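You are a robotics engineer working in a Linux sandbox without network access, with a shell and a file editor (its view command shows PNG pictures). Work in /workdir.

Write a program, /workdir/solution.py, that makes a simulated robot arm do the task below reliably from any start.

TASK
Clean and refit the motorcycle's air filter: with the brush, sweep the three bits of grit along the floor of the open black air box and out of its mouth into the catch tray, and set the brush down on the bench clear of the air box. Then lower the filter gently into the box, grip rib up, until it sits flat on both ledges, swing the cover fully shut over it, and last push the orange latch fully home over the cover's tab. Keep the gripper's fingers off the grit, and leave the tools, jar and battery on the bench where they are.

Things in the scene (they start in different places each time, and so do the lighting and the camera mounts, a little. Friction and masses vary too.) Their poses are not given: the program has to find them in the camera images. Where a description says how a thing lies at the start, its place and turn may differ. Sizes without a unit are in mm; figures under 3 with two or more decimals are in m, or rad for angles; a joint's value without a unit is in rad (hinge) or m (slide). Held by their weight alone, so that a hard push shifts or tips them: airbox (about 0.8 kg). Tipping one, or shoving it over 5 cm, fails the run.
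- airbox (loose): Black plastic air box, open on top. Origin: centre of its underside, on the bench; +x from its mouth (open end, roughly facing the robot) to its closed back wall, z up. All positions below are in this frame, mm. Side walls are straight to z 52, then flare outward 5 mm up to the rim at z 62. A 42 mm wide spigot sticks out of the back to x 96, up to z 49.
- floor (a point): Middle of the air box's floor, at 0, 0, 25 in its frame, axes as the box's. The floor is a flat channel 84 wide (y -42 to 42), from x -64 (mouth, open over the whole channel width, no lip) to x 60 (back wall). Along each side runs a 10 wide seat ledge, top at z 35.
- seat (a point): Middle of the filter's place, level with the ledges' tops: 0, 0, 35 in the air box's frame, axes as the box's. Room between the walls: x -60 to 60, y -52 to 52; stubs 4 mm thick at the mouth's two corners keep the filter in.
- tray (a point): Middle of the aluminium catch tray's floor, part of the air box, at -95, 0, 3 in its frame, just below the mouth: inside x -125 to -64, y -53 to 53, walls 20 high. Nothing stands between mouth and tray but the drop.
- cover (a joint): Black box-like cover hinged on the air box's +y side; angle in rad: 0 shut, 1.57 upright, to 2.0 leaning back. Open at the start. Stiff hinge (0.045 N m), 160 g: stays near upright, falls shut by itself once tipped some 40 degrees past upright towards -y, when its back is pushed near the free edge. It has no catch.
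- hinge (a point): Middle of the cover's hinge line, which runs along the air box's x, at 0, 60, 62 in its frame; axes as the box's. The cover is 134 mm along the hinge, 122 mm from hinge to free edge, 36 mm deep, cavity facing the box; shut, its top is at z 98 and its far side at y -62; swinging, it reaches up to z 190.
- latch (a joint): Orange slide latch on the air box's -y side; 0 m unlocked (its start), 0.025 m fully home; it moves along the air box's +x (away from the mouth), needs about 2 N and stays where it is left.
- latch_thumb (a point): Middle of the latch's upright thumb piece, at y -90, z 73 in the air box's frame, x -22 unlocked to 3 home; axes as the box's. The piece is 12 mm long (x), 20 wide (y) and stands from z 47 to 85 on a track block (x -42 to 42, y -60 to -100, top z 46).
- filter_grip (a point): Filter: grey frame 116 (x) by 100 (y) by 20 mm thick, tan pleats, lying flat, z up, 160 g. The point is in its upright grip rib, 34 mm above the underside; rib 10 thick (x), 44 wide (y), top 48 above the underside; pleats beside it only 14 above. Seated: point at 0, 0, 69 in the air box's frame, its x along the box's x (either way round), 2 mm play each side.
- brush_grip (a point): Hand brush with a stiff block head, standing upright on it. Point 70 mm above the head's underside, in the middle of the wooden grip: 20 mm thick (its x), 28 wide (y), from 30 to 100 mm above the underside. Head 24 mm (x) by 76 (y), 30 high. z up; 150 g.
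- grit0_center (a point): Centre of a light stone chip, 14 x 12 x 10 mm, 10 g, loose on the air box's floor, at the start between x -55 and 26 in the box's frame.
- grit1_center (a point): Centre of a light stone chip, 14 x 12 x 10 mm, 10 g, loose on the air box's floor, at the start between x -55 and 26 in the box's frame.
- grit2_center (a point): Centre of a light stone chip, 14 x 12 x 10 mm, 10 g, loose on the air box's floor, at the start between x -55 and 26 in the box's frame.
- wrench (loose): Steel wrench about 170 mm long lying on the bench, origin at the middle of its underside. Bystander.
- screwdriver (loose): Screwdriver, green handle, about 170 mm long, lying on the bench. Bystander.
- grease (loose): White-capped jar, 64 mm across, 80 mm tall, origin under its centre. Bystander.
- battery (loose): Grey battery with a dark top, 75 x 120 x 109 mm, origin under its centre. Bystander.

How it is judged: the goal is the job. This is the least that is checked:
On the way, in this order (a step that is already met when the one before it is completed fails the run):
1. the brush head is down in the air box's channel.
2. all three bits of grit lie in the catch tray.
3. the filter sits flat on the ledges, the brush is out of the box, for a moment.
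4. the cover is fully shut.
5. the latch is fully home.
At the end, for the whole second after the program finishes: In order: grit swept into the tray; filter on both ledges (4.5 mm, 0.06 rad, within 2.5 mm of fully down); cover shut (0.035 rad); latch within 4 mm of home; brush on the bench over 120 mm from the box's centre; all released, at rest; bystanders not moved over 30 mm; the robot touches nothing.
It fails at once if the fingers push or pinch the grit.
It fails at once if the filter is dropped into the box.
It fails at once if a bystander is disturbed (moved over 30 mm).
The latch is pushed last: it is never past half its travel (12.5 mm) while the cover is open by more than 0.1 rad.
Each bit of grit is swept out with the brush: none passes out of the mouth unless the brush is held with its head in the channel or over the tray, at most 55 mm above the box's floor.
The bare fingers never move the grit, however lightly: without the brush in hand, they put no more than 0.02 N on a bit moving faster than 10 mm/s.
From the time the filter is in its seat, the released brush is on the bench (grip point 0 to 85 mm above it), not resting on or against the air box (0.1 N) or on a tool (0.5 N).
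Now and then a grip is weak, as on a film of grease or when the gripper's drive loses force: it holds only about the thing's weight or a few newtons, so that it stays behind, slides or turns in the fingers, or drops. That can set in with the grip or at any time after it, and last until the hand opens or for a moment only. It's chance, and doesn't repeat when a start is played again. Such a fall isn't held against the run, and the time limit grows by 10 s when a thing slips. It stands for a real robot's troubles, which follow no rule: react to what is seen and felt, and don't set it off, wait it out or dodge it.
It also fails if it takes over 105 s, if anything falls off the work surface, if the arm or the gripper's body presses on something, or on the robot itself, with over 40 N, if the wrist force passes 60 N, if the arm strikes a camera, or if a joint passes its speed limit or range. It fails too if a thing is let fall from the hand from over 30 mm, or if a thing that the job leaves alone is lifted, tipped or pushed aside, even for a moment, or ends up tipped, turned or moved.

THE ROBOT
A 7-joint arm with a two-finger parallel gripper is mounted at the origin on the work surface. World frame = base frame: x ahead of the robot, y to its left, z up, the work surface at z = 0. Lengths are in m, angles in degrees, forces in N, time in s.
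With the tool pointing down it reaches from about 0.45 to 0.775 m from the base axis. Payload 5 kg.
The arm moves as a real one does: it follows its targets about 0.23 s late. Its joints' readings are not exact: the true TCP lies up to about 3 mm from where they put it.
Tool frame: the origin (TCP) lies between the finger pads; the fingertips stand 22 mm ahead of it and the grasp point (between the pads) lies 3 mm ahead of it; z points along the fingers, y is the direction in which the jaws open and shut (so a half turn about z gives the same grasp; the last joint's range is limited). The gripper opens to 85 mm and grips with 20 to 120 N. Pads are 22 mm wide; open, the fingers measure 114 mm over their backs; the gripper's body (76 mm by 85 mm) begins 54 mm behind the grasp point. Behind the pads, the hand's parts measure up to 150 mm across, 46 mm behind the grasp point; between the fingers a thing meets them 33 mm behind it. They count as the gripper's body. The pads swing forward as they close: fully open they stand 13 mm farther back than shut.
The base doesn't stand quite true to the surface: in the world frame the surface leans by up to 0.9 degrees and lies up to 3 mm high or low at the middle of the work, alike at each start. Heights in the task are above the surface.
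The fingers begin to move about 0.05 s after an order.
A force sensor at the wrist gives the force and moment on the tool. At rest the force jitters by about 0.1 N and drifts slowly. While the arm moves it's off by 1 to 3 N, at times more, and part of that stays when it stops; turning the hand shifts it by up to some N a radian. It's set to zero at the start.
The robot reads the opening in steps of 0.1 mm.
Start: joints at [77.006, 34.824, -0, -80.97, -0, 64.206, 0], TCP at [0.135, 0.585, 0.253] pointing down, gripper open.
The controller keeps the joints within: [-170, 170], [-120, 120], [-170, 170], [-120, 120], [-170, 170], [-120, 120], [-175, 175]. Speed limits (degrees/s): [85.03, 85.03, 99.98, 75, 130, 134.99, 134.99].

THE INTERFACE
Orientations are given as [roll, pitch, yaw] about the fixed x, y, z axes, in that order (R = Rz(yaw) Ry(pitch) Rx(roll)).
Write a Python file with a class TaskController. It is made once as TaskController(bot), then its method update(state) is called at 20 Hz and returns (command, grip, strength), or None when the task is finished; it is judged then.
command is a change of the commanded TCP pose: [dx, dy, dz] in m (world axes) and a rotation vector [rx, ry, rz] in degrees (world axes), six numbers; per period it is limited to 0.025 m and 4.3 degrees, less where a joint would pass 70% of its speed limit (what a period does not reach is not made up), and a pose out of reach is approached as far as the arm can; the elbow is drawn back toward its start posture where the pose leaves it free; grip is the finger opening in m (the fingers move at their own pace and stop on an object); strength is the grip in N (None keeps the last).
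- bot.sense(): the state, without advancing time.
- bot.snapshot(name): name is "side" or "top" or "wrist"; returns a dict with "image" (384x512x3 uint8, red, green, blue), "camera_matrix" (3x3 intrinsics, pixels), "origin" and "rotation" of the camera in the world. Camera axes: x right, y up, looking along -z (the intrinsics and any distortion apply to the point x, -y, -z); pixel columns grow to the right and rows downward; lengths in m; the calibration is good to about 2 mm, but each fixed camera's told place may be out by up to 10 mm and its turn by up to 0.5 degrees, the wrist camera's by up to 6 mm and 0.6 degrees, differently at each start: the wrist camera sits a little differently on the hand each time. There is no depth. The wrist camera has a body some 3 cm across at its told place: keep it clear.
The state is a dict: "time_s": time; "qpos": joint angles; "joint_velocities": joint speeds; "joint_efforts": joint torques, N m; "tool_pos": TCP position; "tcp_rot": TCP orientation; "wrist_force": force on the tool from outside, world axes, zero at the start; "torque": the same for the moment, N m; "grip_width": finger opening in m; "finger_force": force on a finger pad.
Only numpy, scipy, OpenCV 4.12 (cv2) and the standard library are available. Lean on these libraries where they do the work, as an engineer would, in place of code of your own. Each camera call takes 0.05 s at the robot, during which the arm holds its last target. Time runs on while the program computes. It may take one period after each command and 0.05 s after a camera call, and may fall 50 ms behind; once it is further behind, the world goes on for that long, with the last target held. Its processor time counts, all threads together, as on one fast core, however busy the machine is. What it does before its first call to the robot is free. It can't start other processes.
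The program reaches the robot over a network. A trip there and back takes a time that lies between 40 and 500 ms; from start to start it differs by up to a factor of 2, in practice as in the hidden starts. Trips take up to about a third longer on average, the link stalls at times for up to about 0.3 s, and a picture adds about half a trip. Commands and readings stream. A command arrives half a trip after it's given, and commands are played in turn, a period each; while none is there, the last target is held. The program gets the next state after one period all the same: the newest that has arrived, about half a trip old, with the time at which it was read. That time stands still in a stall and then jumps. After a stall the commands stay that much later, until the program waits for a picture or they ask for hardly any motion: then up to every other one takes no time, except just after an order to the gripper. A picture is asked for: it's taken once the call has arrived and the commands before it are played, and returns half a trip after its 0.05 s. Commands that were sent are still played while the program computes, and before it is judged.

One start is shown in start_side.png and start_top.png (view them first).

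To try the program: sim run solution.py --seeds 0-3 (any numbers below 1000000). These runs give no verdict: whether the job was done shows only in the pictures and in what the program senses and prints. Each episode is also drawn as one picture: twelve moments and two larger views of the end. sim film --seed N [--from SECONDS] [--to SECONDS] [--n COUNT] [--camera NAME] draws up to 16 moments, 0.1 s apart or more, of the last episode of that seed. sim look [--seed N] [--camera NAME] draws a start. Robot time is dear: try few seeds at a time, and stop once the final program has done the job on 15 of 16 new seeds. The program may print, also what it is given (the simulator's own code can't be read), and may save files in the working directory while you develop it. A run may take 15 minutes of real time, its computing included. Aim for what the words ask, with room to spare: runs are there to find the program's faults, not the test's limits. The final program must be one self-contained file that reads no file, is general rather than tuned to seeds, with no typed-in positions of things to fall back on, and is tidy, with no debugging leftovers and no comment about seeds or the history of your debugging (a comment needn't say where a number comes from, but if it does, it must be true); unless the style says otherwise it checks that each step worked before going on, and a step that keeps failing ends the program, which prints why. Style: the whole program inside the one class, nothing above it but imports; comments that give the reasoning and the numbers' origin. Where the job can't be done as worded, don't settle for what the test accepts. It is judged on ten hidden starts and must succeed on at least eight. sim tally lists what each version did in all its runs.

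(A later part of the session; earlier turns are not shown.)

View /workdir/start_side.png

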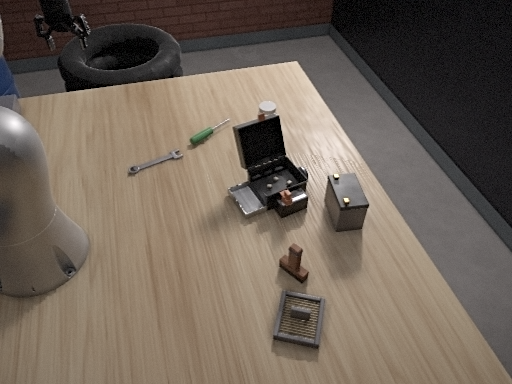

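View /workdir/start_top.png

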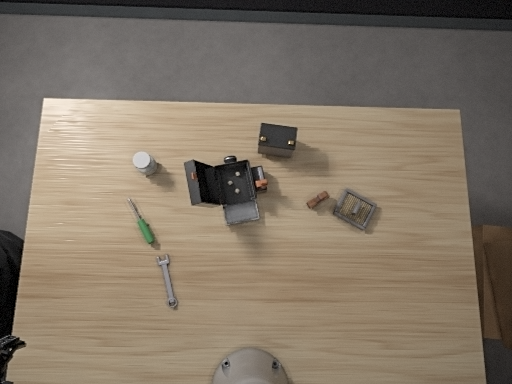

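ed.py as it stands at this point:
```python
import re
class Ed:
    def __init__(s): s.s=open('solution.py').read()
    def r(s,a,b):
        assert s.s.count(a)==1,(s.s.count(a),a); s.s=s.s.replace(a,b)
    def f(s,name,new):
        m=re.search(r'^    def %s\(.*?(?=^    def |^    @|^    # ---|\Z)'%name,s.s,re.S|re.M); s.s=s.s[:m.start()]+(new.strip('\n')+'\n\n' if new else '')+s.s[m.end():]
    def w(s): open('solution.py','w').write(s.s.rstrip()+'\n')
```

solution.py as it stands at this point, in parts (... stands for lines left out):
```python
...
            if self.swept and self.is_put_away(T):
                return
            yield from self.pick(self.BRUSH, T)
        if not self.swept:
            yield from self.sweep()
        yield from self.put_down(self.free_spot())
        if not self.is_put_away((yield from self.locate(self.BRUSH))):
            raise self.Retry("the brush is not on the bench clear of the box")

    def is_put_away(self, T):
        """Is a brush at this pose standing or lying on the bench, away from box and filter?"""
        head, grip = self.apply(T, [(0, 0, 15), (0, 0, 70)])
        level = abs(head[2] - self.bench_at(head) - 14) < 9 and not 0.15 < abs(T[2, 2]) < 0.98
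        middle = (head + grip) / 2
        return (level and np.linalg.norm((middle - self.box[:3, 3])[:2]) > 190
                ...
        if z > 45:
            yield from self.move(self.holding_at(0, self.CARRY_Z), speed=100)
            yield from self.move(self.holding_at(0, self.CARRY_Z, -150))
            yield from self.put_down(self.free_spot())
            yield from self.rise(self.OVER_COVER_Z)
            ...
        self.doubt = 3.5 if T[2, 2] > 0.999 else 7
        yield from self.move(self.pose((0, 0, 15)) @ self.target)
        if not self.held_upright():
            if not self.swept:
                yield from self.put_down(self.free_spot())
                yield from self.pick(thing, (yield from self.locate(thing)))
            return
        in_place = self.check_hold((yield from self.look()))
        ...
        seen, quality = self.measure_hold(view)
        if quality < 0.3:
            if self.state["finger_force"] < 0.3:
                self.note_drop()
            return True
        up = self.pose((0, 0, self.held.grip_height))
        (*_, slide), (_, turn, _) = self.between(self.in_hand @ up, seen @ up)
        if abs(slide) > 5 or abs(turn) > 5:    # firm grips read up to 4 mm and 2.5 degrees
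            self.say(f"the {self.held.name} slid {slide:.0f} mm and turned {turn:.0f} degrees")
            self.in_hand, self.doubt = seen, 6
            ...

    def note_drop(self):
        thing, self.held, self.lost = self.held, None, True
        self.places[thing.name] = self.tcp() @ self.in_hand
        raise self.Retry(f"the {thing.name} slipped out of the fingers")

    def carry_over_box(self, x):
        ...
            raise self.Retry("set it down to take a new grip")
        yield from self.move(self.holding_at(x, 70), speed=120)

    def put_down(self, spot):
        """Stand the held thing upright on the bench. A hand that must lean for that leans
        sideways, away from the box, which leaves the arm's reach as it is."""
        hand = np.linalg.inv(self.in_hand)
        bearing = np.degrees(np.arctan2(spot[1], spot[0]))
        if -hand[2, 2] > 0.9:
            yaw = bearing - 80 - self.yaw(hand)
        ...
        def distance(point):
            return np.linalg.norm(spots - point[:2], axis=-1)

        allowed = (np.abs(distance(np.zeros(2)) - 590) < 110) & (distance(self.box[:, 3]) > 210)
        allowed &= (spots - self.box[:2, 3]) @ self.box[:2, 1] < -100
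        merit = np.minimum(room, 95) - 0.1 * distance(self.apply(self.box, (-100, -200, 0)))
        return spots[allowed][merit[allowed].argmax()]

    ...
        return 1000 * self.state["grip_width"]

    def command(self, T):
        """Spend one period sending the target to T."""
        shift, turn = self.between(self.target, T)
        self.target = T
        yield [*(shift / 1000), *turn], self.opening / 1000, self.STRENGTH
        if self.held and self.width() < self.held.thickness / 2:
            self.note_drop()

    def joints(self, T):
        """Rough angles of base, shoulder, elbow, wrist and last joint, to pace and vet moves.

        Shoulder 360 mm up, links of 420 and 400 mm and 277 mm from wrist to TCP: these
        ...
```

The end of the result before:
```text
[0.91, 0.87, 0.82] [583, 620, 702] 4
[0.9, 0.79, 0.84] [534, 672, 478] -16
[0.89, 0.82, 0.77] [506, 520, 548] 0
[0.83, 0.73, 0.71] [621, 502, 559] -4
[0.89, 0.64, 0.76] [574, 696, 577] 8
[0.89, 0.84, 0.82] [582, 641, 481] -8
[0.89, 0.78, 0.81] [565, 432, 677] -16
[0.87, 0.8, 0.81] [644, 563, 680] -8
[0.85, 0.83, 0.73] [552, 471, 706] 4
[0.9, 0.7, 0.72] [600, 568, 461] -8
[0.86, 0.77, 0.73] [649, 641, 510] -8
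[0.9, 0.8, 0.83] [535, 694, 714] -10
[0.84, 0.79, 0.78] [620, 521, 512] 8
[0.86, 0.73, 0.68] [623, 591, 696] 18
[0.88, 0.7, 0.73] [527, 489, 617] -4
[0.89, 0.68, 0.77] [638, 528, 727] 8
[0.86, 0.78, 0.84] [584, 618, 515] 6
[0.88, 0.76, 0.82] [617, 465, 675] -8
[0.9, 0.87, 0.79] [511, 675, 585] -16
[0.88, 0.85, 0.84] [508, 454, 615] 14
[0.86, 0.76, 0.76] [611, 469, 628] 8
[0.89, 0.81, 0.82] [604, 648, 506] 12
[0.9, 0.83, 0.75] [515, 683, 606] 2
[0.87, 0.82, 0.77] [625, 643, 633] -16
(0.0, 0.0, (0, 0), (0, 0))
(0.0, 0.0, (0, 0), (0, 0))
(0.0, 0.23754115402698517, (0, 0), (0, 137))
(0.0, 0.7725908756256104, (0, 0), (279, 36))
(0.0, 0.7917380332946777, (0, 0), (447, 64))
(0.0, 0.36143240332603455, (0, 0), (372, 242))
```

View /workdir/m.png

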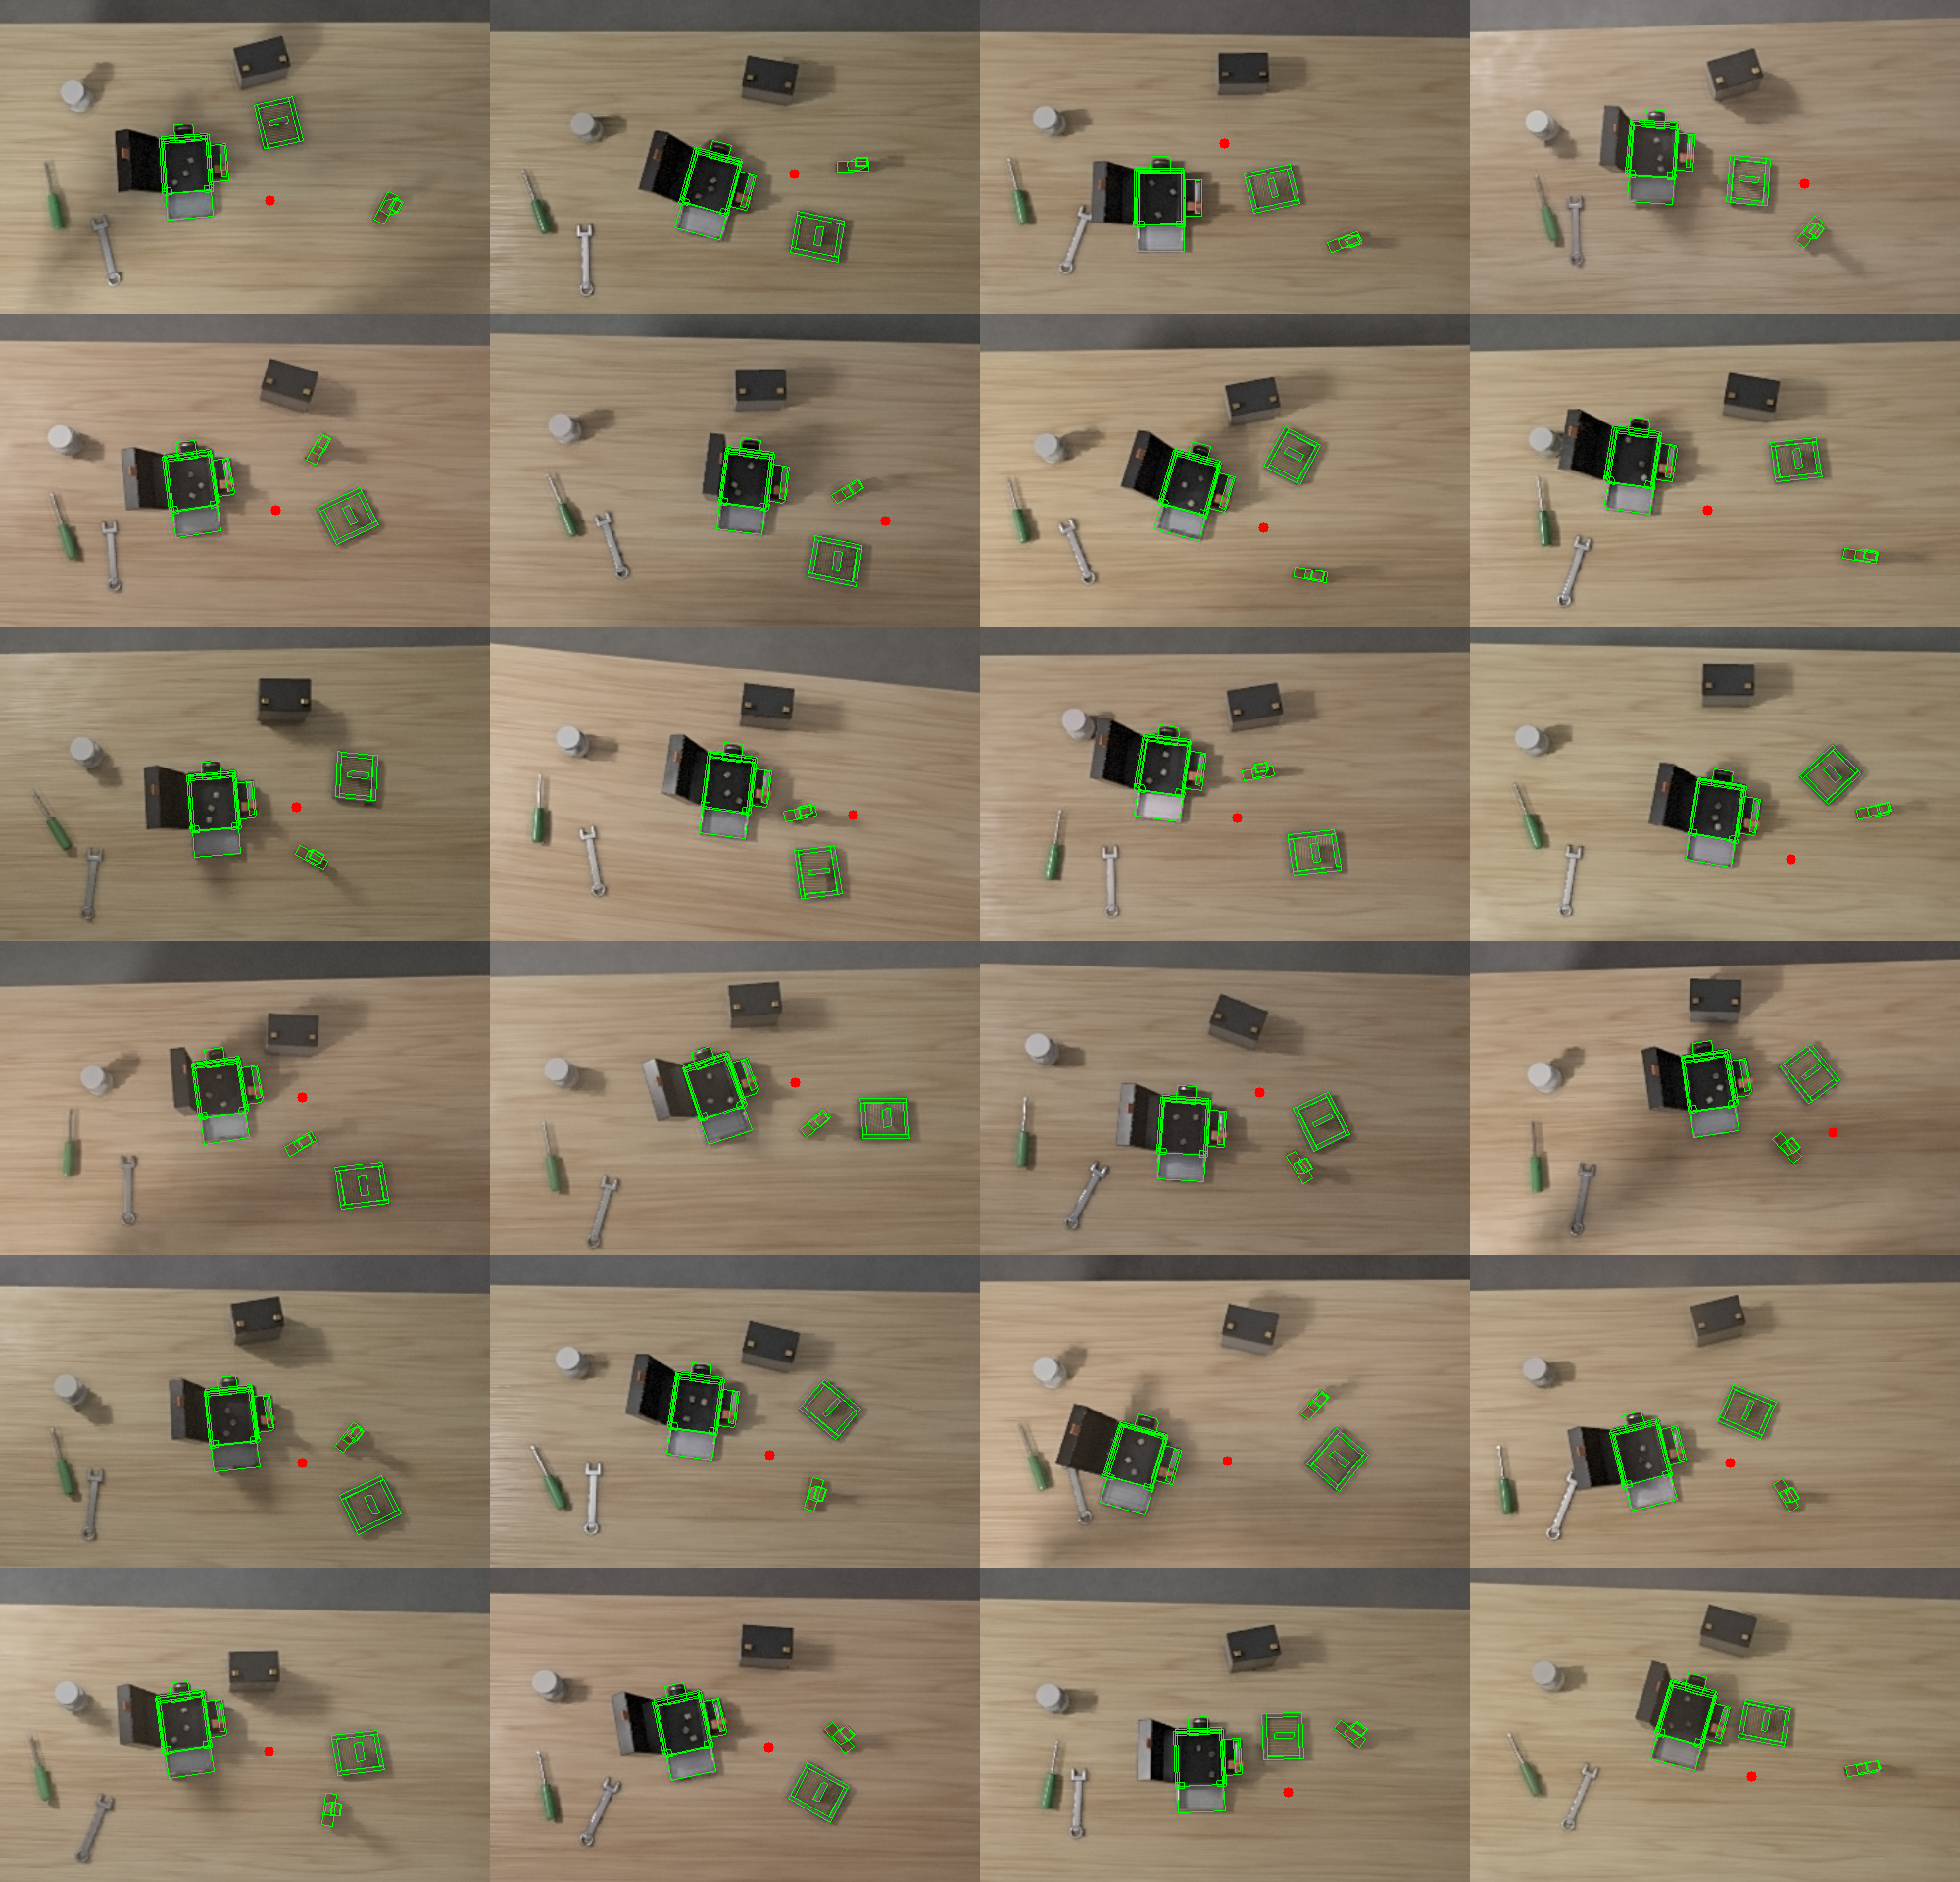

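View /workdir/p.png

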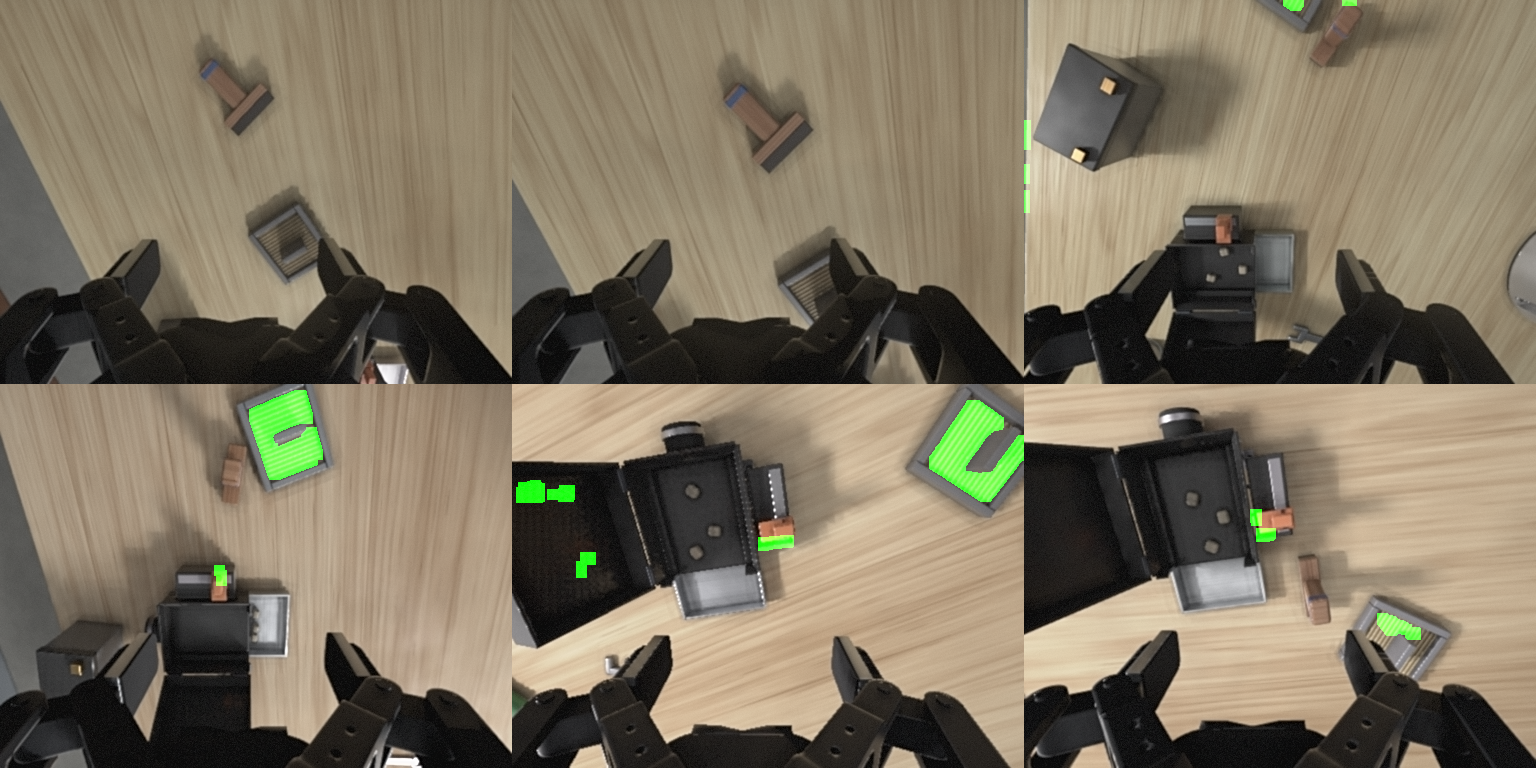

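```bash
cd /workdir; python3 - <<'E'
from ed import *
e=Ed()
e.r('''            self.note_drop()

    def joints''','''            self.note_drop()
        if self.held and self.state["finger_force"] > 0.3:
            self.places[self.held.name] = self.tcp() @ self.in_hand

    def joints''')
e.r('''        self.places[thing.name] = self.tcp() @ self.in_hand
        raise''','''        raise''')
e.r("sending the target to T.","sending the target to T, and keep track of what is held.")
e.r("- 14) < 9 and","- 14) < 12 and")
e.r('''        allowed = (np.abs(distance(np.zeros(2)) - 590) < 110) & (distance(self.box[:, 3]) > 210)
        allowed &= (spots - self.box[:2, 3]) @ self.box[:2, 1] < -100
''','''        other = self.places["filter" if self.held is self.BRUSH else "brush"]
        allowed = ((np.abs(distance(np.zeros(2)) - 590) < 110)
                   & (distance(self.box[:, 3]) > 210) & (distance(other[:, 3]) > 140)
                   & ((spots - self.box[:2, 3]) @ self.box[:2, 1] < -100))
        # 95 mm of room takes the filter (77 mm half diagonal) and the top camera's error.
''')
e.r('''            if not self.swept:
                yield from self.put_down(self.free_spot())
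                yield from self.pick(thing, (yield from self.locate(thing)))
''','''            if not self.swept:    # stand the brush up, then take it the working way
                yield from self.put_down()
                yield from self.pick(thing, (yield from self.locate(thing)))
''')
e.s=e.s.replace("put_down(self.free_spot())","put_down()").replace("def put_down(self, spot)","def put_down(self)").replace("        hand = np.linalg.inv(self.in_hand)\n","        spot, hand = self.free_spot(), np.linalg.inv(self.in_hand)\n")
e.w()
E
awk 'length>100{print FILENAME":"NR": "length}' solution.py; sed -n 1,560p solution.py
```

```text
solution.py:785: 105
solution.py:826: 103
solution.py:831: 102
solution.py:838: 101
solution.py:902: 104
solution.py:971: 103
from itertools import product
from types import SimpleNamespace

import cv2
import numpy as np
from scipy.optimize import differential_evolution, least_squares
from scipy.spatial.transform import Rotation


class TaskController:
    """Sweeps out the air box, seats the filter, shuts the cover and pushes the latch home.

    The top camera finds each thing roughly. The wrist camera, calibrated on the spot, then
    fits a block model to its edges; the last millimetres of height are found by touch.
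    The job is a generator that yields one command per period. Lengths are in mm, angles in
    degrees, and poses are 4x4 matrices.
    """

    class Failed(Exception):
        """The job cannot go on."""

    class Retry(Exception):
        """This try at a step went wrong; another may work."""

    # ------------------------------------------------------------------ models

    # A look is log brightness, log red/green and log green/blue, each less the bench's, as
    # read off camera pictures. A shadow changes only the first, so that one counts less.
    # HIDDEN marks parts whose shape is uncertain and whose edges are left alone.
    BENCH, HIDDEN, BLACK, METAL, ORANGE, GREY, PLEATS, WOOD, BLUE = range(9)
    WEIGHTS = np.float32([0.25, 1, 1])
    LOOKS = WEIGHTS * np.float32([
        (0, 0, 0), (-0.8, -0.03, -0.08), (-1.1, -0.08, -0.17), (-0.1, -0.11, -0.18),
        (-0.2, 0.36, 0.08), (-0.4, -0.09, -0.19), (-0.5, 0.04, 0.02), (-0.35, 0.17, 0),
        (-0.6, -0.15, -0.35)])

    # Blocks (x0, x1, y0, y1, z0, z1, look) in the order they are painted, lowest first.
    # Sizes are the task's; those it leaves out were measured in wrist pictures.
    BODY = [(-128, -64, -56, 56, 0, 20, METAL),       # tray
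            (64, 98, -23, 23, 0, 50, HIDDEN),         # spigot
            (-64, 64, -56, 56, 0, 25, BLACK),         # floor
            (-42, 42, -100, -60, 0, 46, BLACK),       # latch track and its bright strip
            (-39, 39, -96, -84, 46, 46.5, METAL),
            (-64, 64, -56, -52, 25, 52, BLACK),       # walls
            (-64, 64, 52, 56, 25, 52, BLACK),
            (60, 64, -56, 56, 25, 52, BLACK),
            (-64, 64, -59.6, -56, 59, 62, BLACK),     # flared rim
            (-64, 64, 56, 59.6, 59, 62, BLACK),
            (64, 67.6, -56, 56, 59, 62, BLACK),
            (-70, -58, -60, -40, 25, 63, HIDDEN),     # stubs at the mouth
            (-70, -58, 40, 60, 25, 63, HIDDEN)]
    OPEN_BOX = BODY + [(-32, -12, -100, -80, 47, 55, ORANGE),    # latch: foot, lip, thumb
                       (-31, -13, -82, -66, 68, 73, ORANGE),
                       (-28, -16, -100, -80, 47, 85, ORANGE),
                       (-70, 70, 58, 135, 45, 200, HIDDEN)]      # cover, at any open angle
    SHUT_BOX = BODY + [(-67, 67, -62, 60, 62, 98, BLACK),
                       (-34, 16, -101, -62, 47, 86, HIDDEN)]     # latch, anywhere on its way
    COVER = [(-66, 66, -165, -110, -16, 0, HIDDEN),              # from the hinge: the dark track
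             (-66.6, 66.6, -122, 0, 33, 34.5, BLACK)]            # below it, and the cover's top
    FILTER = SimpleNamespace(
        name="filter", thickness=10,
        grip_height=42,    # of the TCP: the fingertips stay 6 mm above the pleats
        blocks=[(-48, 48, -40, 40, 19, 20, PLEATS),
                (-58, 58, -50, -40, 19, 20, GREY), (-58, 58, 40, 50, 19, 20, GREY),
                (-58, -48, -40, 40, 19, 20, GREY), (48, 58, -40, 40, 19, 20, GREY),
                (-5, 5, -22, 22, 20, 48, GREY)])
    BRUSH = SimpleNamespace(
        name="brush", thickness=20,
        grip_height=78,    # of the TCP: the handle's top stays 8 mm short of the hand
        blocks=[(-12, 12, -38, 38, 21, 30, WOOD),     # head, less the shadow-coloured bristles
                (-10, 10, -14, 14, 30, 88, WOOD), (-10, 10, -14, 14, 88, 96, BLUE),
                (-9.7, 9.7, -13.7, 13.7, 96, 100, WOOD)])
    FALLEN_BRUSH = [(-12, 12, -38, 38, 0, 17, BLACK),    # on its side the bristles do show
                    (-12, 12, -38, 38, 17, 30, WOOD)] + BRUSH.blocks[1:]
    CAMERA_BODY = (55, 95, -20, 20, -140, -100)    # in the tool frame, with 5 mm to spare
    CORNERS = np.array([(i, 2 + j, 4 + k) for i in (0, 1) for j in (0, 1) for k in (0, 1)])
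    EDGES = [(a, a + bit) for a in range(8) for bit in (1, 2, 4) if not a & bit]

    PERIOD = 0.05
    TIPS = 22           # shut fingertips ahead of the TCP
    CARRY_Z = 122       # underside of a carried thing: above the battery (109) and brush (100)
    OVER_COVER_Z = 240  # TCP height at which the fingertips clear the upright cover and its tab
    STRENGTH = 20       # N: ample for 160 g, and the least force on a thing that jams
    GAPE = 20           # how much wider than a thing the fingers open
    TRIES = 5

    def __init__(self, bot):
        cv2.setNumThreads(1)
        self.bot = bot
        self.state = bot.sense()
        self.target = self.tcp()
        self.opening = 85
        self.mount = np.eye(4)      # true wrist camera in the frame of the told one
        self.camera_on_hand = None  # told wrist camera in the tool frame
        self.held = None            # thing in the fingers, and its pose in the tool frame
        self.in_hand = None
        self.doubt = None           # how far its height in the fingers may be off
        self.box = None
        self.places = {}            # last known pose of the brush and the filter
        self.lost = False           # the thing being handled has fallen and may lie any way
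        self.top_view = None
        self.grit = []              # bits last seen on the floor
        self.swept = False
        self.job = self.run()

    def update(self, state):
        self.state = state
        try:
            return next(self.job, None)
        except (self.Failed, self.Retry) as why:
            self.say(f"giving up: {why}")
            return None

    def say(self, text):
        print(f"[{self.state['time_s']:5.1f} s] {text}")

    # ------------------------------------------------------------------ the job

    def run(self):
        self.survey()
        for step in (self.calibrate, self.clean, self.fit_filter, self.shut_cover,
                     self.push_latch):
            yield from self.insist(step)
        self.say("done")

    def insist(self, step):
        for _ in range(self.TRIES):
            try:
                return (yield from step())
            except self.Retry as why:
                self.say(f"{step.__name__}: {why}")
        raise self.Failed(f"{step.__name__} failed {self.TRIES} times")

    def survey(self):
        """Rough places, good to some 20 mm, while the arm is out of the top camera's way."""
        view = self.top_view = self.take("top")
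        found = {"air box": self.search_box(view), "brush": self.search(view, self.BRUSH),
                 "filter": self.search(view, self.FILTER)}
        for name, (score, T) in found.items():
            if score < 0.45:
                raise self.Failed(f"the top camera does not show the {name}")
            self.places[name] = T
        self.box = self.places.pop("air box")

    def calibrate(self):
        """Solve for the box's pose and the wrist camera's true mount together.

        The told mount is up to 6 mm out and the filter has 2 mm of play. A mount error turns
        with the hand while the box stays put, so views at different yaws tell the two apart.
        The finger pads, whose place on the hand is known, add the camera's height.
        """
        yield from self.rise(self.OVER_COVER_Z)
        views = []
        for turn, point in ((70, (-70, 0, self.OVER_COVER_Z)), (-10, (-25, -70, self.OVER_COVER_Z)),
                            (-90, (-10, -25, 175))):
            over = self.apply(self.box, point)
            views.append((yield from self.look_from(over, self.yaw(self.box) + turn)))
        quality = self.adjust(views)
        if quality < 0.6:
            raise self.Retry(f"only {quality:.0%} of the air box's edges fit")
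        self.grit = self.find_grit(views[-1])
        self.say(f"air box at {self.describe(self.box)}, {quality:.0%} of its edges fit; "
                 f"grit at x {[round(x) for x, _ in self.grit]}")

    def adjust(self, views):
        """Bundle adjustment of the mount and the box's pose; returns the fit's quality."""
        traces, pads = [], []
        for view in views:
            guesses = self.turned(self.box, range(-9, 10, 3))
            _, start = self.match(view, self.OPEN_BOX, guesses, 36)
            T, _ = self.fit([view], self.OPEN_BOX, start)
            traces.append(self.find_edges(view, self.OPEN_BOX, T, 2))
        spread = np.array([3, 3, 3, 0.3, 0.3, 0.3, 50, 50, 10, 0.4, 0.4, 50])

        def residuals(x):
            self.mount, self.box = self.nudge(x[:6]), start @ self.nudge(x[6:])
            for view in views:
                view.camera = view.told @ self.mount
            return np.concatenate([self.misfit(t, self.box) for t in traces]
                                  + [self.misfit(t, t.view.tcp) for t in pads] + [x / spread])

        x = np.zeros(12)
        for reach in (6, 3, 2):
            x = self.solve(residuals, x)
            residuals(x)
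            traces = [self.find_edges(view, self.OPEN_BOX, self.box, 2) for view in views]
            pads = [self.find_pads(view, reach) for view in views]
        return self.quality(traces, self.box)

    def clean(self):
        """Sweep until the camera shows a bare floor, then stand the brush on the bench."""
        if not self.held:
            T = yield from self.locate(self.BRUSH)
            if self.swept and self.is_put_away(T):
                return
            yield from self.pick(self.BRUSH, T)
        if not self.swept:
            yield from self.sweep()
        yield from self.put_down()
        if not self.is_put_away((yield from self.locate(self.BRUSH))):
            raise self.Retry("the brush is not on the bench clear of the box")

    def is_put_away(self, T):
        """Is a brush at this pose standing or lying on the bench, away from box and filter?"""
        head, grip = self.apply(T, [(0, 0, 15), (0, 0, 70)])
        level = abs(head[2] - self.bench_at(head) - 14) < 12 and not 0.15 < abs(T[2, 2]) < 0.98
        middle = (head + grip) / 2
        return (level and np.linalg.norm((middle - self.box[:3, 3])[:2]) > 190
                and np.linalg.norm((middle - self.places["filter"][:3, 3])[:2]) > 100)

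    def sweep(self):
        yield from self.carry_over_box(35)
        # The head (24 mm thick) must come down between the last bit (9 mm half diagonal)
        # and the back wall at x 60. It enters well clear of the wall and closes in on it
        # 6 mm above the grit.
        last = max((x for x, _ in self.grit), default=26)
        if last > 26:
            yield from self.hook_forward(last)
        x = min(last + 25, 47.5)
        yield from self.move(self.holding_at(35, 41), speed=50)
        for _ in range(2):    # a bit whose corner is landed on tends to skid out of the way
            yield from self.move(self.holding_at(x, 41), speed=40)
            yield from self.lower(self.holding_at(x, 25), speed=10 if last > 22 else 20)
            z = self.held_in_box()[2, 3]
            self.say(f"brush down at x {x:.1f}, z {z:.1f} (floor 25)")
            if z < 31:
                break
        # Skimming the floor drags the grit but not the box. At x -59 the head's face is 7 mm
        # past the mouth, and the brush is still over the floor should the grip fail.
        yield from self.move(self.holding_at(x, z + 1.5))
        yield from self.move(self.holding_at(-59, z + 1.5), speed=60)
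        yield from self.move(self.holding_at(-45, z + 4), speed=100)
        yield from self.move(self.holding_at(-45, 75), speed=150)
        yield from self.move(self.holding_at(-135, 95))    # the camera sees floor and tray
        view = yield from self.look()
        self.update_box(view, self.OPEN_BOX)
        self.grit, caught = self.find_grit(view), self.count_caught(view)
        self.say(f"grit: {len(self.grit)} on the floor, {caught:.1f} bits' worth in the tray")
        if self.grit:
            raise self.Retry("grit is left on the floor")
        self.swept = True
        self.check_hold(view)

    def hook_forward(self, bit_x):
        """Draw a bit that is too near the back wall forward with the head's front edge.

        Leaning towards the mouth, the head takes up less of the gap. It leans enough to pass
        the bit by 2 mm, as far as the elbow (limit 120) can fold.
        """
        def edge_at(short, z):
            x = 60 - 24 * np.cos(np.radians(lean)) - short
            return (self.box @ self.pose((x, 0, z), (0, -lean, 0)) @ np.linalg.inv(self.box)
                    @ self.holding_at(12, 0))

        gap = 60 - (bit_x + 9.2 + 2)
        lean = np.clip(np.degrees(np.arccos(min(gap / 24, 1))), 20, 38)
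        while lean > 20 and self.joints(edge_at(12, 30))[2] > 117:
            lean -= 1
        self.say(f"drawing the last bit off the back wall, brush leaning {lean:.0f} degrees")
        yield from self.move(edge_at(10, 66))
        yield from self.settle()
        yield from self.move(edge_at(10, 40), edge_at(0, 40), speed=50)
        yield from self.settle()
        yield from self.feel((edge_at(0, 30), 10), limit=6)
        yield from self.move(self.pose(-12 * self.box[:3, 0]) @ self.target, speed=25)
        yield from self.move(edge_at(12, 45), speed=100)
        yield from self.move(self.holding_at(35, 52))

    def fit_filter(self):
        if not self.held:
            T = yield from self.locate(self.FILTER)
            if self.is_seated(T):
                return
            yield from self.pick(self.FILTER, T)
        yield from self.carry_over_box(0)
        yield from self.lower(self.holding_at(0, 35))
        z = self.held_in_box()[2, 3]
        self.say(f"filter down at z {z:.1f} (ledges 35)")
        if z > 45:
            yield from self.move(self.holding_at(0, self.CARRY_Z), speed=100)
            yield from self.move(self.holding_at(0, self.CARRY_Z, -150))
            yield from self.put_down()
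            yield from self.rise(self.OVER_COVER_Z)
            self.update_box((yield from self.look_into_box()), self.OPEN_BOX)
            raise self.Retry("the filter caught on the way in")
        yield from self.release()
        view = yield from self.look_into_box()
        T, quality = self.fit([view], self.FILTER.blocks, self.box @ self.pose((0, 0, 35)),
                              (20, 20, 5, 1, 1, 20))
        self.say(f"filter seen in the box at {self.describe(np.linalg.inv(self.box) @ T)}, "
                 f"{quality:.0%} of its edges fit")
        if quality < 0.5 or not self.is_seated(T):
            self.lost = True
            raise self.Retry("the filter is not flat on its ledges")

    def is_seated(self, T):
        """A filter caught on a wall or a bit has a corner 10 mm or more too high."""
        corners = self.apply(np.linalg.inv(self.box) @ T,
                             [(x, y, 0) for x in (-58, 58) for y in (-50, 50)])
        return (np.abs(np.abs(corners) - (58, 50, 35)) < 5).all()

    def look_into_box(self):
        over = self.apply(self.box, (-15, -25, 170))
        return (yield from self.look_from(over, self.yaw(self.box) - 90))

    def shut_cover(self):
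        """Tip the cover over with the side of the shut fingers, and follow it down."""
        def behind(angle):
            # The cover's back is 36 mm from its hinge (y 60, z 62) and 122 mm long. The pad
            # (11 mm to its side) rides the same arc 18 mm below the free edge: were it to
            # rub, its friction would drag the box.
            cos, sin = np.cos(angle), np.sin(angle)
            along = 122 if cos < 0 else 104
            return self.tips_at((0, 60 - along * cos + 36 * sin + 11, 62 + 104 * sin + 36 * cos))

        self.opening = 0
        arc = [behind(angle) for angle in np.linspace(2.2, 0.3, 11)]
        yield from self.rise(self.OVER_COVER_Z)
        yield from self.move(self.at_height(arc[0], self.OVER_COVER_Z))
        yield from self.move(arc[0])
        yield from self.move(*arc[1:], speed=90)
        view = yield from self.look_at_latch()
        lid = self.box @ self.pose((0, 60, 62))
        T, quality = self.fit([view], self.COVER, lid, (0.2, 0.2, 0.05, 20, 0.02, 0.1))
        angle = -self.between(np.eye(4), np.linalg.inv(lid) @ T)[1][0]
        self.say(f"cover open by {angle:.1f} degrees, {quality:.0%} of its edges fit")
        if quality < 0.4 or angle > 2:
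            raise self.Retry("the cover is not shut")

    def push_latch(self):
        """Push the thumb piece with the side of the shut fingers, 11 mm from the TCP.

        Its back travels from x -28 to -3; the push goes 1 mm beyond, to be sure of the stop.
        """
        yield from self.move(self.tips_at((-48, -91, 115), 0))
        yield from self.move(self.tips_at((-48, -91, 66), 0), speed=100)
        yield from self.settle()
        yield from self.feel((self.tips_at((-20, -91, 66), 0), 25),
                             (self.tips_at((-13, -91, 66), 0), 8), limit=7)
        yield from self.move(self.tips_at((-22, -91, 68), 0))
        yield from self.rise(140)
        view = yield from self.look_at_latch()
        xs, ys = np.arange(-45, 30, 0.5), np.arange(-97, -86)
        red = self.plan_view(view, self.box, xs, ys, 75)[..., 1].mean(0)
        travel = xs[red >= (red.max() + red.min()) / 2].mean() + 22
        self.say(f"latch at {travel:.1f} of 25 mm")
        if travel < 23:
            raise self.Retry("the latch is not home")

    def look_at_latch(self):
        over = self.apply(self.box, (-25, -70, 185))
        view = yield from self.look_from(over, self.yaw(self.box))
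        self.update_box(view, self.SHUT_BOX)
        return view

    # ------------------------------------------------------------------ handling things

    def pick(self, thing, T):
        """Grasp a thing at pose T, lift it a little and see that it came along."""
        grasp, width = self.grasp_for(thing, T)
        self.opening = width + self.GAPE
        near = grasp @ self.pose((0, 0, -55))
        was_lost = self.lost
        if was_lost:    # among other things and at an angle: from above, and by feel
            yield from self.move(self.at_height(near, self.target[2, 3]))
            yield from self.move(near)
            yield from self.settle()
            yield from self.feel((grasp @ self.pose((0, 0, -8)), 45), (grasp, 8), limit=4)
        else:
            yield from self.move(self.at_height(near, max(near[2, 3], 135)))
            yield from self.move(near)
            yield from self.move(grasp, speed=110)
            yield from self.settle()
        yield from self.set_fingers(0)
        if abs(self.width() - width) > 3:
            yield from self.set_fingers(width + self.GAPE)
            yield from self.move(near)
            raise self.Retry(f"the fingers missed the {thing.name}")
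        self.held, self.in_hand, self.lost = thing, np.linalg.inv(self.target) @ T, False
        self.doubt = 3.5 if T[2, 2] > 0.999 else 7
        yield from self.move(self.pose((0, 0, 15)) @ self.target)
        if not self.held_upright():
            if not self.swept:    # stand the brush up, then take it the working way
                yield from self.put_down()
                yield from self.pick(thing, (yield from self.locate(thing)))
            return
        in_place = self.check_hold((yield from self.look()))
        if not in_place or self.state["finger_force"] < self.STRENGTH / 2:
            # A weak grip cannot feel a landing, so it lets go 3 mm above where the thing lay.
            above = (self.target @ self.in_hand)[2, 3] - T[2, 3]
            yield from self.move(self.pose((0, 0, min(3 - above, 0))) @ self.target, speed=20)
            yield from self.settle()
            yield from self.release()
            self.lost = was_lost
            raise self.Retry(f"weak grip: put the {thing.name} back to take a new one")

    def held_upright(self, within=12):
        """Is the held thing gripped across its x and within so many degrees of the hand's axis?"""
        return abs(self.in_hand[1, 0]) > 0.9 and -self.in_hand[2, 2] > np.cos(np.radians(within))

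    def grasp_for(self, thing, T):
        """The best TCP pose for a thing at T, and the thing's width between the pads there.

        The working grasp is along the thing's z and across its x. A fallen brush may have to
        be taken across its y or at a slant; the fingertips then stop 4 mm past the handle's
        axis, which keeps them off the bench.
        """
        options = [(T @ self.pose((0, 0, thing.grip_height), (180, 0, turn)), thing.thickness, 0)
                   for turn in (90, -90)]
        if self.lost and thing is self.BRUSH:
            for z, turn, slant in product((55, 70), (0, 90, 180, 270), (-60, -40, 20, 40, 60, 75)):
                G = T @ self.pose((0, 0, z), (180, 0, turn)) @ self.pose(rpy=(0, slant, 0))
                # A negative slant has the camera underneath when the brush is stood up.
                trouble = 40 + max(slant, -2 * slant) + (70 - z) / 3
                options.append((G @ self.pose((0, 0, -18)), 20 if turn % 180 else 28, trouble))
        solids = np.array(self.OPEN_BOX + [(-1e3, 1e3, -1e3, 1e3, -1e3, -4, self.BENCH)])
        usual_twist = self.twist(self.tips_at((0, 0, 0)))

        def cost(option):
            G, width, trouble = option
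            _, _, elbow, wrist, twist = self.joints(G)
            corners = self.corners(self.hand_blocks(width + self.GAPE) + [self.CAMERA_BODY])
            points = np.array([np.linspace(corners[:, a], corners[:, b], 5) for a, b in self.EDGES])
            points = self.apply(np.linalg.inv(self.box) @ G, points.reshape(-1, 1, 3))
            hits = ((points > solids[:, 0:6:2] - 3) & (points < solids[:, 1:6:2] + 3)).all(2).any(1)
            tilt = np.degrees(np.arccos(np.clip(-G[2, 2], -1, 1)))
            possible = tilt < 55 and 15 < elbow < 118 and 7 < wrist < 115 and abs(twist) < 155
            return (not possible, trouble + 0.7 * tilt + 5 * max(tilt - 35, 0) + 5 * hits.sum()
                    + 0.1 * abs(twist - usual_twist))

        best = min(options, key=cost)
        if self.lost and cost(best)[0]:
            raise self.Retry(f"the {thing.name} lies where the hand cannot take it")
        return best[:2]

    def locate(self, thing):
        """Measure a thing's pose from above its last known place."""
        T = self.places[thing.name]
        if not self.lost:
            T = self.pose((*T[:2, 3], self.bench_at(T[:, 3])), (0, 0, self.yaw(T)))
            yield from self.rise(165)
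            yaw = self.yaw(self.grasp_for(thing, T)[0])
            view = yield from self.look_from((*T[:2, 3], 165), yaw)
            _, T = self.match(view, thing.blocks, self.turned(T, range(-40, 41, 4)), 36)
            T, quality = self.fit([view], thing.blocks, T)
            self.lost = quality < 0.5
        if self.lost:
            T, quality = yield from self.hunt(thing, T)
        self.say(f"{thing.name} at {self.describe(T)}, {quality:.0%} of its edges fit")
        self.places[thing.name] = T
        if quality < 0.35:
            raise self.Retry(f"cannot make out the {thing.name}")
        return T

    def hunt(self, thing, T):
        """Find a thing that fell near T: a wide look, then a stereo pair from close by."""
        yaw = self.yaw(self.box) - 90
        self.opening = 85
        yield from self.rise(self.OVER_COVER_Z)
        view = yield from self.look_from((*T[:2, 3], 320), yaw)
        self.update_box(view, self.OPEN_BOX)
        if thing is self.BRUSH:
            spot = next(iter(self.red_spots(view, 40)), T[:3, 3])
        else:
            stripes = cv2.GaussianBlur(self.stripes(view), (0, 0), 15)
            _, most, _, pixel = cv2.minMaxLoc(stripes)
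            spot = self.unproject(view, pixel, 40) if most > 0.25 else T[:3, 3]
        views = []
        for swing in (3, -7):    # about the base: some 100 mm apart, away from the cover
            over = self.apply(self.pose(rpy=(0, 0, swing)), (*spot[:2], self.OVER_COVER_Z))
            views.append((yield from self.look_from(over, yaw)))
        return self.fit_fallen(views, thing, spot)

    def fit_fallen(self, views, thing, spot):
        """Search the ways a thing can lie near a spot; returns its pose and the fit's quality.

        Resting on the bench leaves only a place and a yaw to find, which is much the surer
        measurement, so any other pose has to explain the pictures clearly better.
        """
        blocks = self.FALLEN_BRUSH if thing is self.BRUSH else thing.blocks
        corners, half = self.corners(blocks), thing.grip_height / 2
        evidence = [self.evidence(view, blocks) for view in views]
        bench, down = self.bench_at(spot), self.pose((0, 0, -half))

        def pose_of(x):
            # Place of the middle, heading of the lean, lean, and turn about its own z.
            return (self.nudge((*x[:3], 0, 0, x[3])) @ self.nudge((0, 0, 0, 0, x[4], 0))
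                    @ self.nudge((0, 0, 0, 0, 0, x[5])) @ down)

        def support(T):
            world = self.apply(T, corners)
            return sum(of_view(world) for of_view in evidence)

        def best_of(bounds, spread, bonus, rounds):
            bounds = [(spot[0] - 45, spot[0] + 45), (spot[1] - 45, spot[1] + 45), *bounds]
            x = differential_evolution(lambda x: -support(pose_of(x)), bounds, popsize=12,
                                       maxiter=rounds, polish=False, rng=0).x
            T, quality = self.fit(views, blocks, pose_of(x), spread, half)
            return bonus * support(T) * (1 + quality), T, quality

        any_way, most = (-200, 200), 120 if thing is self.BRUSH else 40
        found = [best_of([(bench + half,) * 2, any_way, (0, 0), (0, 0)],
                         (20, 20, 1, 0.1, 0.1, 20), 1.15, 20),
                 best_of([(bench + 10, bench + 100), any_way, (0, most), any_way],
                         (5, 5, 5, 3, 3, 3), 1, 70)]
        if thing is self.BRUSH:    # flat on its side
            found.append(best_of([(bench + 11.5,) * 2, any_way, (90, 90), (0, 0)],
                                 (0.3, 20, 20, 20, 0.1, 0.1), 1.15, 30))
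        return max(found, key=lambda result: result[0])[1:]

    def measure_hold(self, view):
        """The held thing's pose in the tool frame, with the fit's quality.

        Between flat pads it can only slide out and turn about the line of the jaws.
        """
        thing = self.held
        corners, support = self.corners(thing.blocks), self.evidence(view, thing.blocks)
        guesses = [view.tcp @ self.nudge((0, 0, slide, 0, turn, 0)) @ self.in_hand
                   for slide in range(-8, 37, 4) for turn in range(-30, 31, 5)]
        guesses.sort(key=lambda T: -support(self.apply(T, corners)))
        fits = [self.fit([view], thing.blocks, T, (0.3, 0.3, 3, 1, 0.1, 0.3), thing.grip_height)
                for T in (view.tcp @ self.in_hand, *guesses[:4])]
        merit = [max(support(self.apply(T, corners)), 0) * (1 + quality) for T, quality in fits]
        merit[0] *= 1.12    # a slip is rare: it has to fit clearly better
        T, quality = fits[np.argmax(merit)]
        return np.linalg.inv(view.tcp) @ T, quality

    def check_hold(self, view):
        """Tell whether the thing still sits as it did in the fingers; if not, note how it sits."""
        seen, quality = self.measure_hold(view)
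        if quality < 0.3:
            if self.state["finger_force"] < 0.3:
                self.note_drop()
            return True
        up = self.pose((0, 0, self.held.grip_height))
        (*_, slide), (_, turn, _) = self.between(self.in_hand @ up, seen @ up)
        if abs(slide) > 5 or abs(turn) > 5:    # firm grips read up to 4 mm and 2.5 degrees
            self.say(f"the {self.held.name} slid {slide:.0f} mm and turned {turn:.0f} degrees")
            self.in_hand, self.doubt = seen, 6
            return False
        if self.held is self.BRUSH:    # its blue band, this close, gives the best height
            self.in_hand = self.pose((0, 0, slide)) @ self.in_hand
        return True

    def note_drop(self):
        thing, self.held, self.lost = self.held, None, True
        raise self.Retry(f"the {thing.name} slipped out of the fingers")

    def carry_over_box(self, x):
        """Bring the held thing to 8 mm above the rim, checking the grip on the way down."""
        above = self.holding_at(x, self.CARRY_Z, -8)
        yield from self.rise(above[2, 3])
        yield from self.move(above)
        yield from self.move(self.holding_at(x, 100))
        self.check_hold((yield from self.look()))
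        if not self.held_upright():    # righting it would swing the hand into the cover
            yield from self.put_down()
            raise self.Retry("set it down to take a new grip")
        yield from self.move(self.holding_at(x, 70), speed=120)
```

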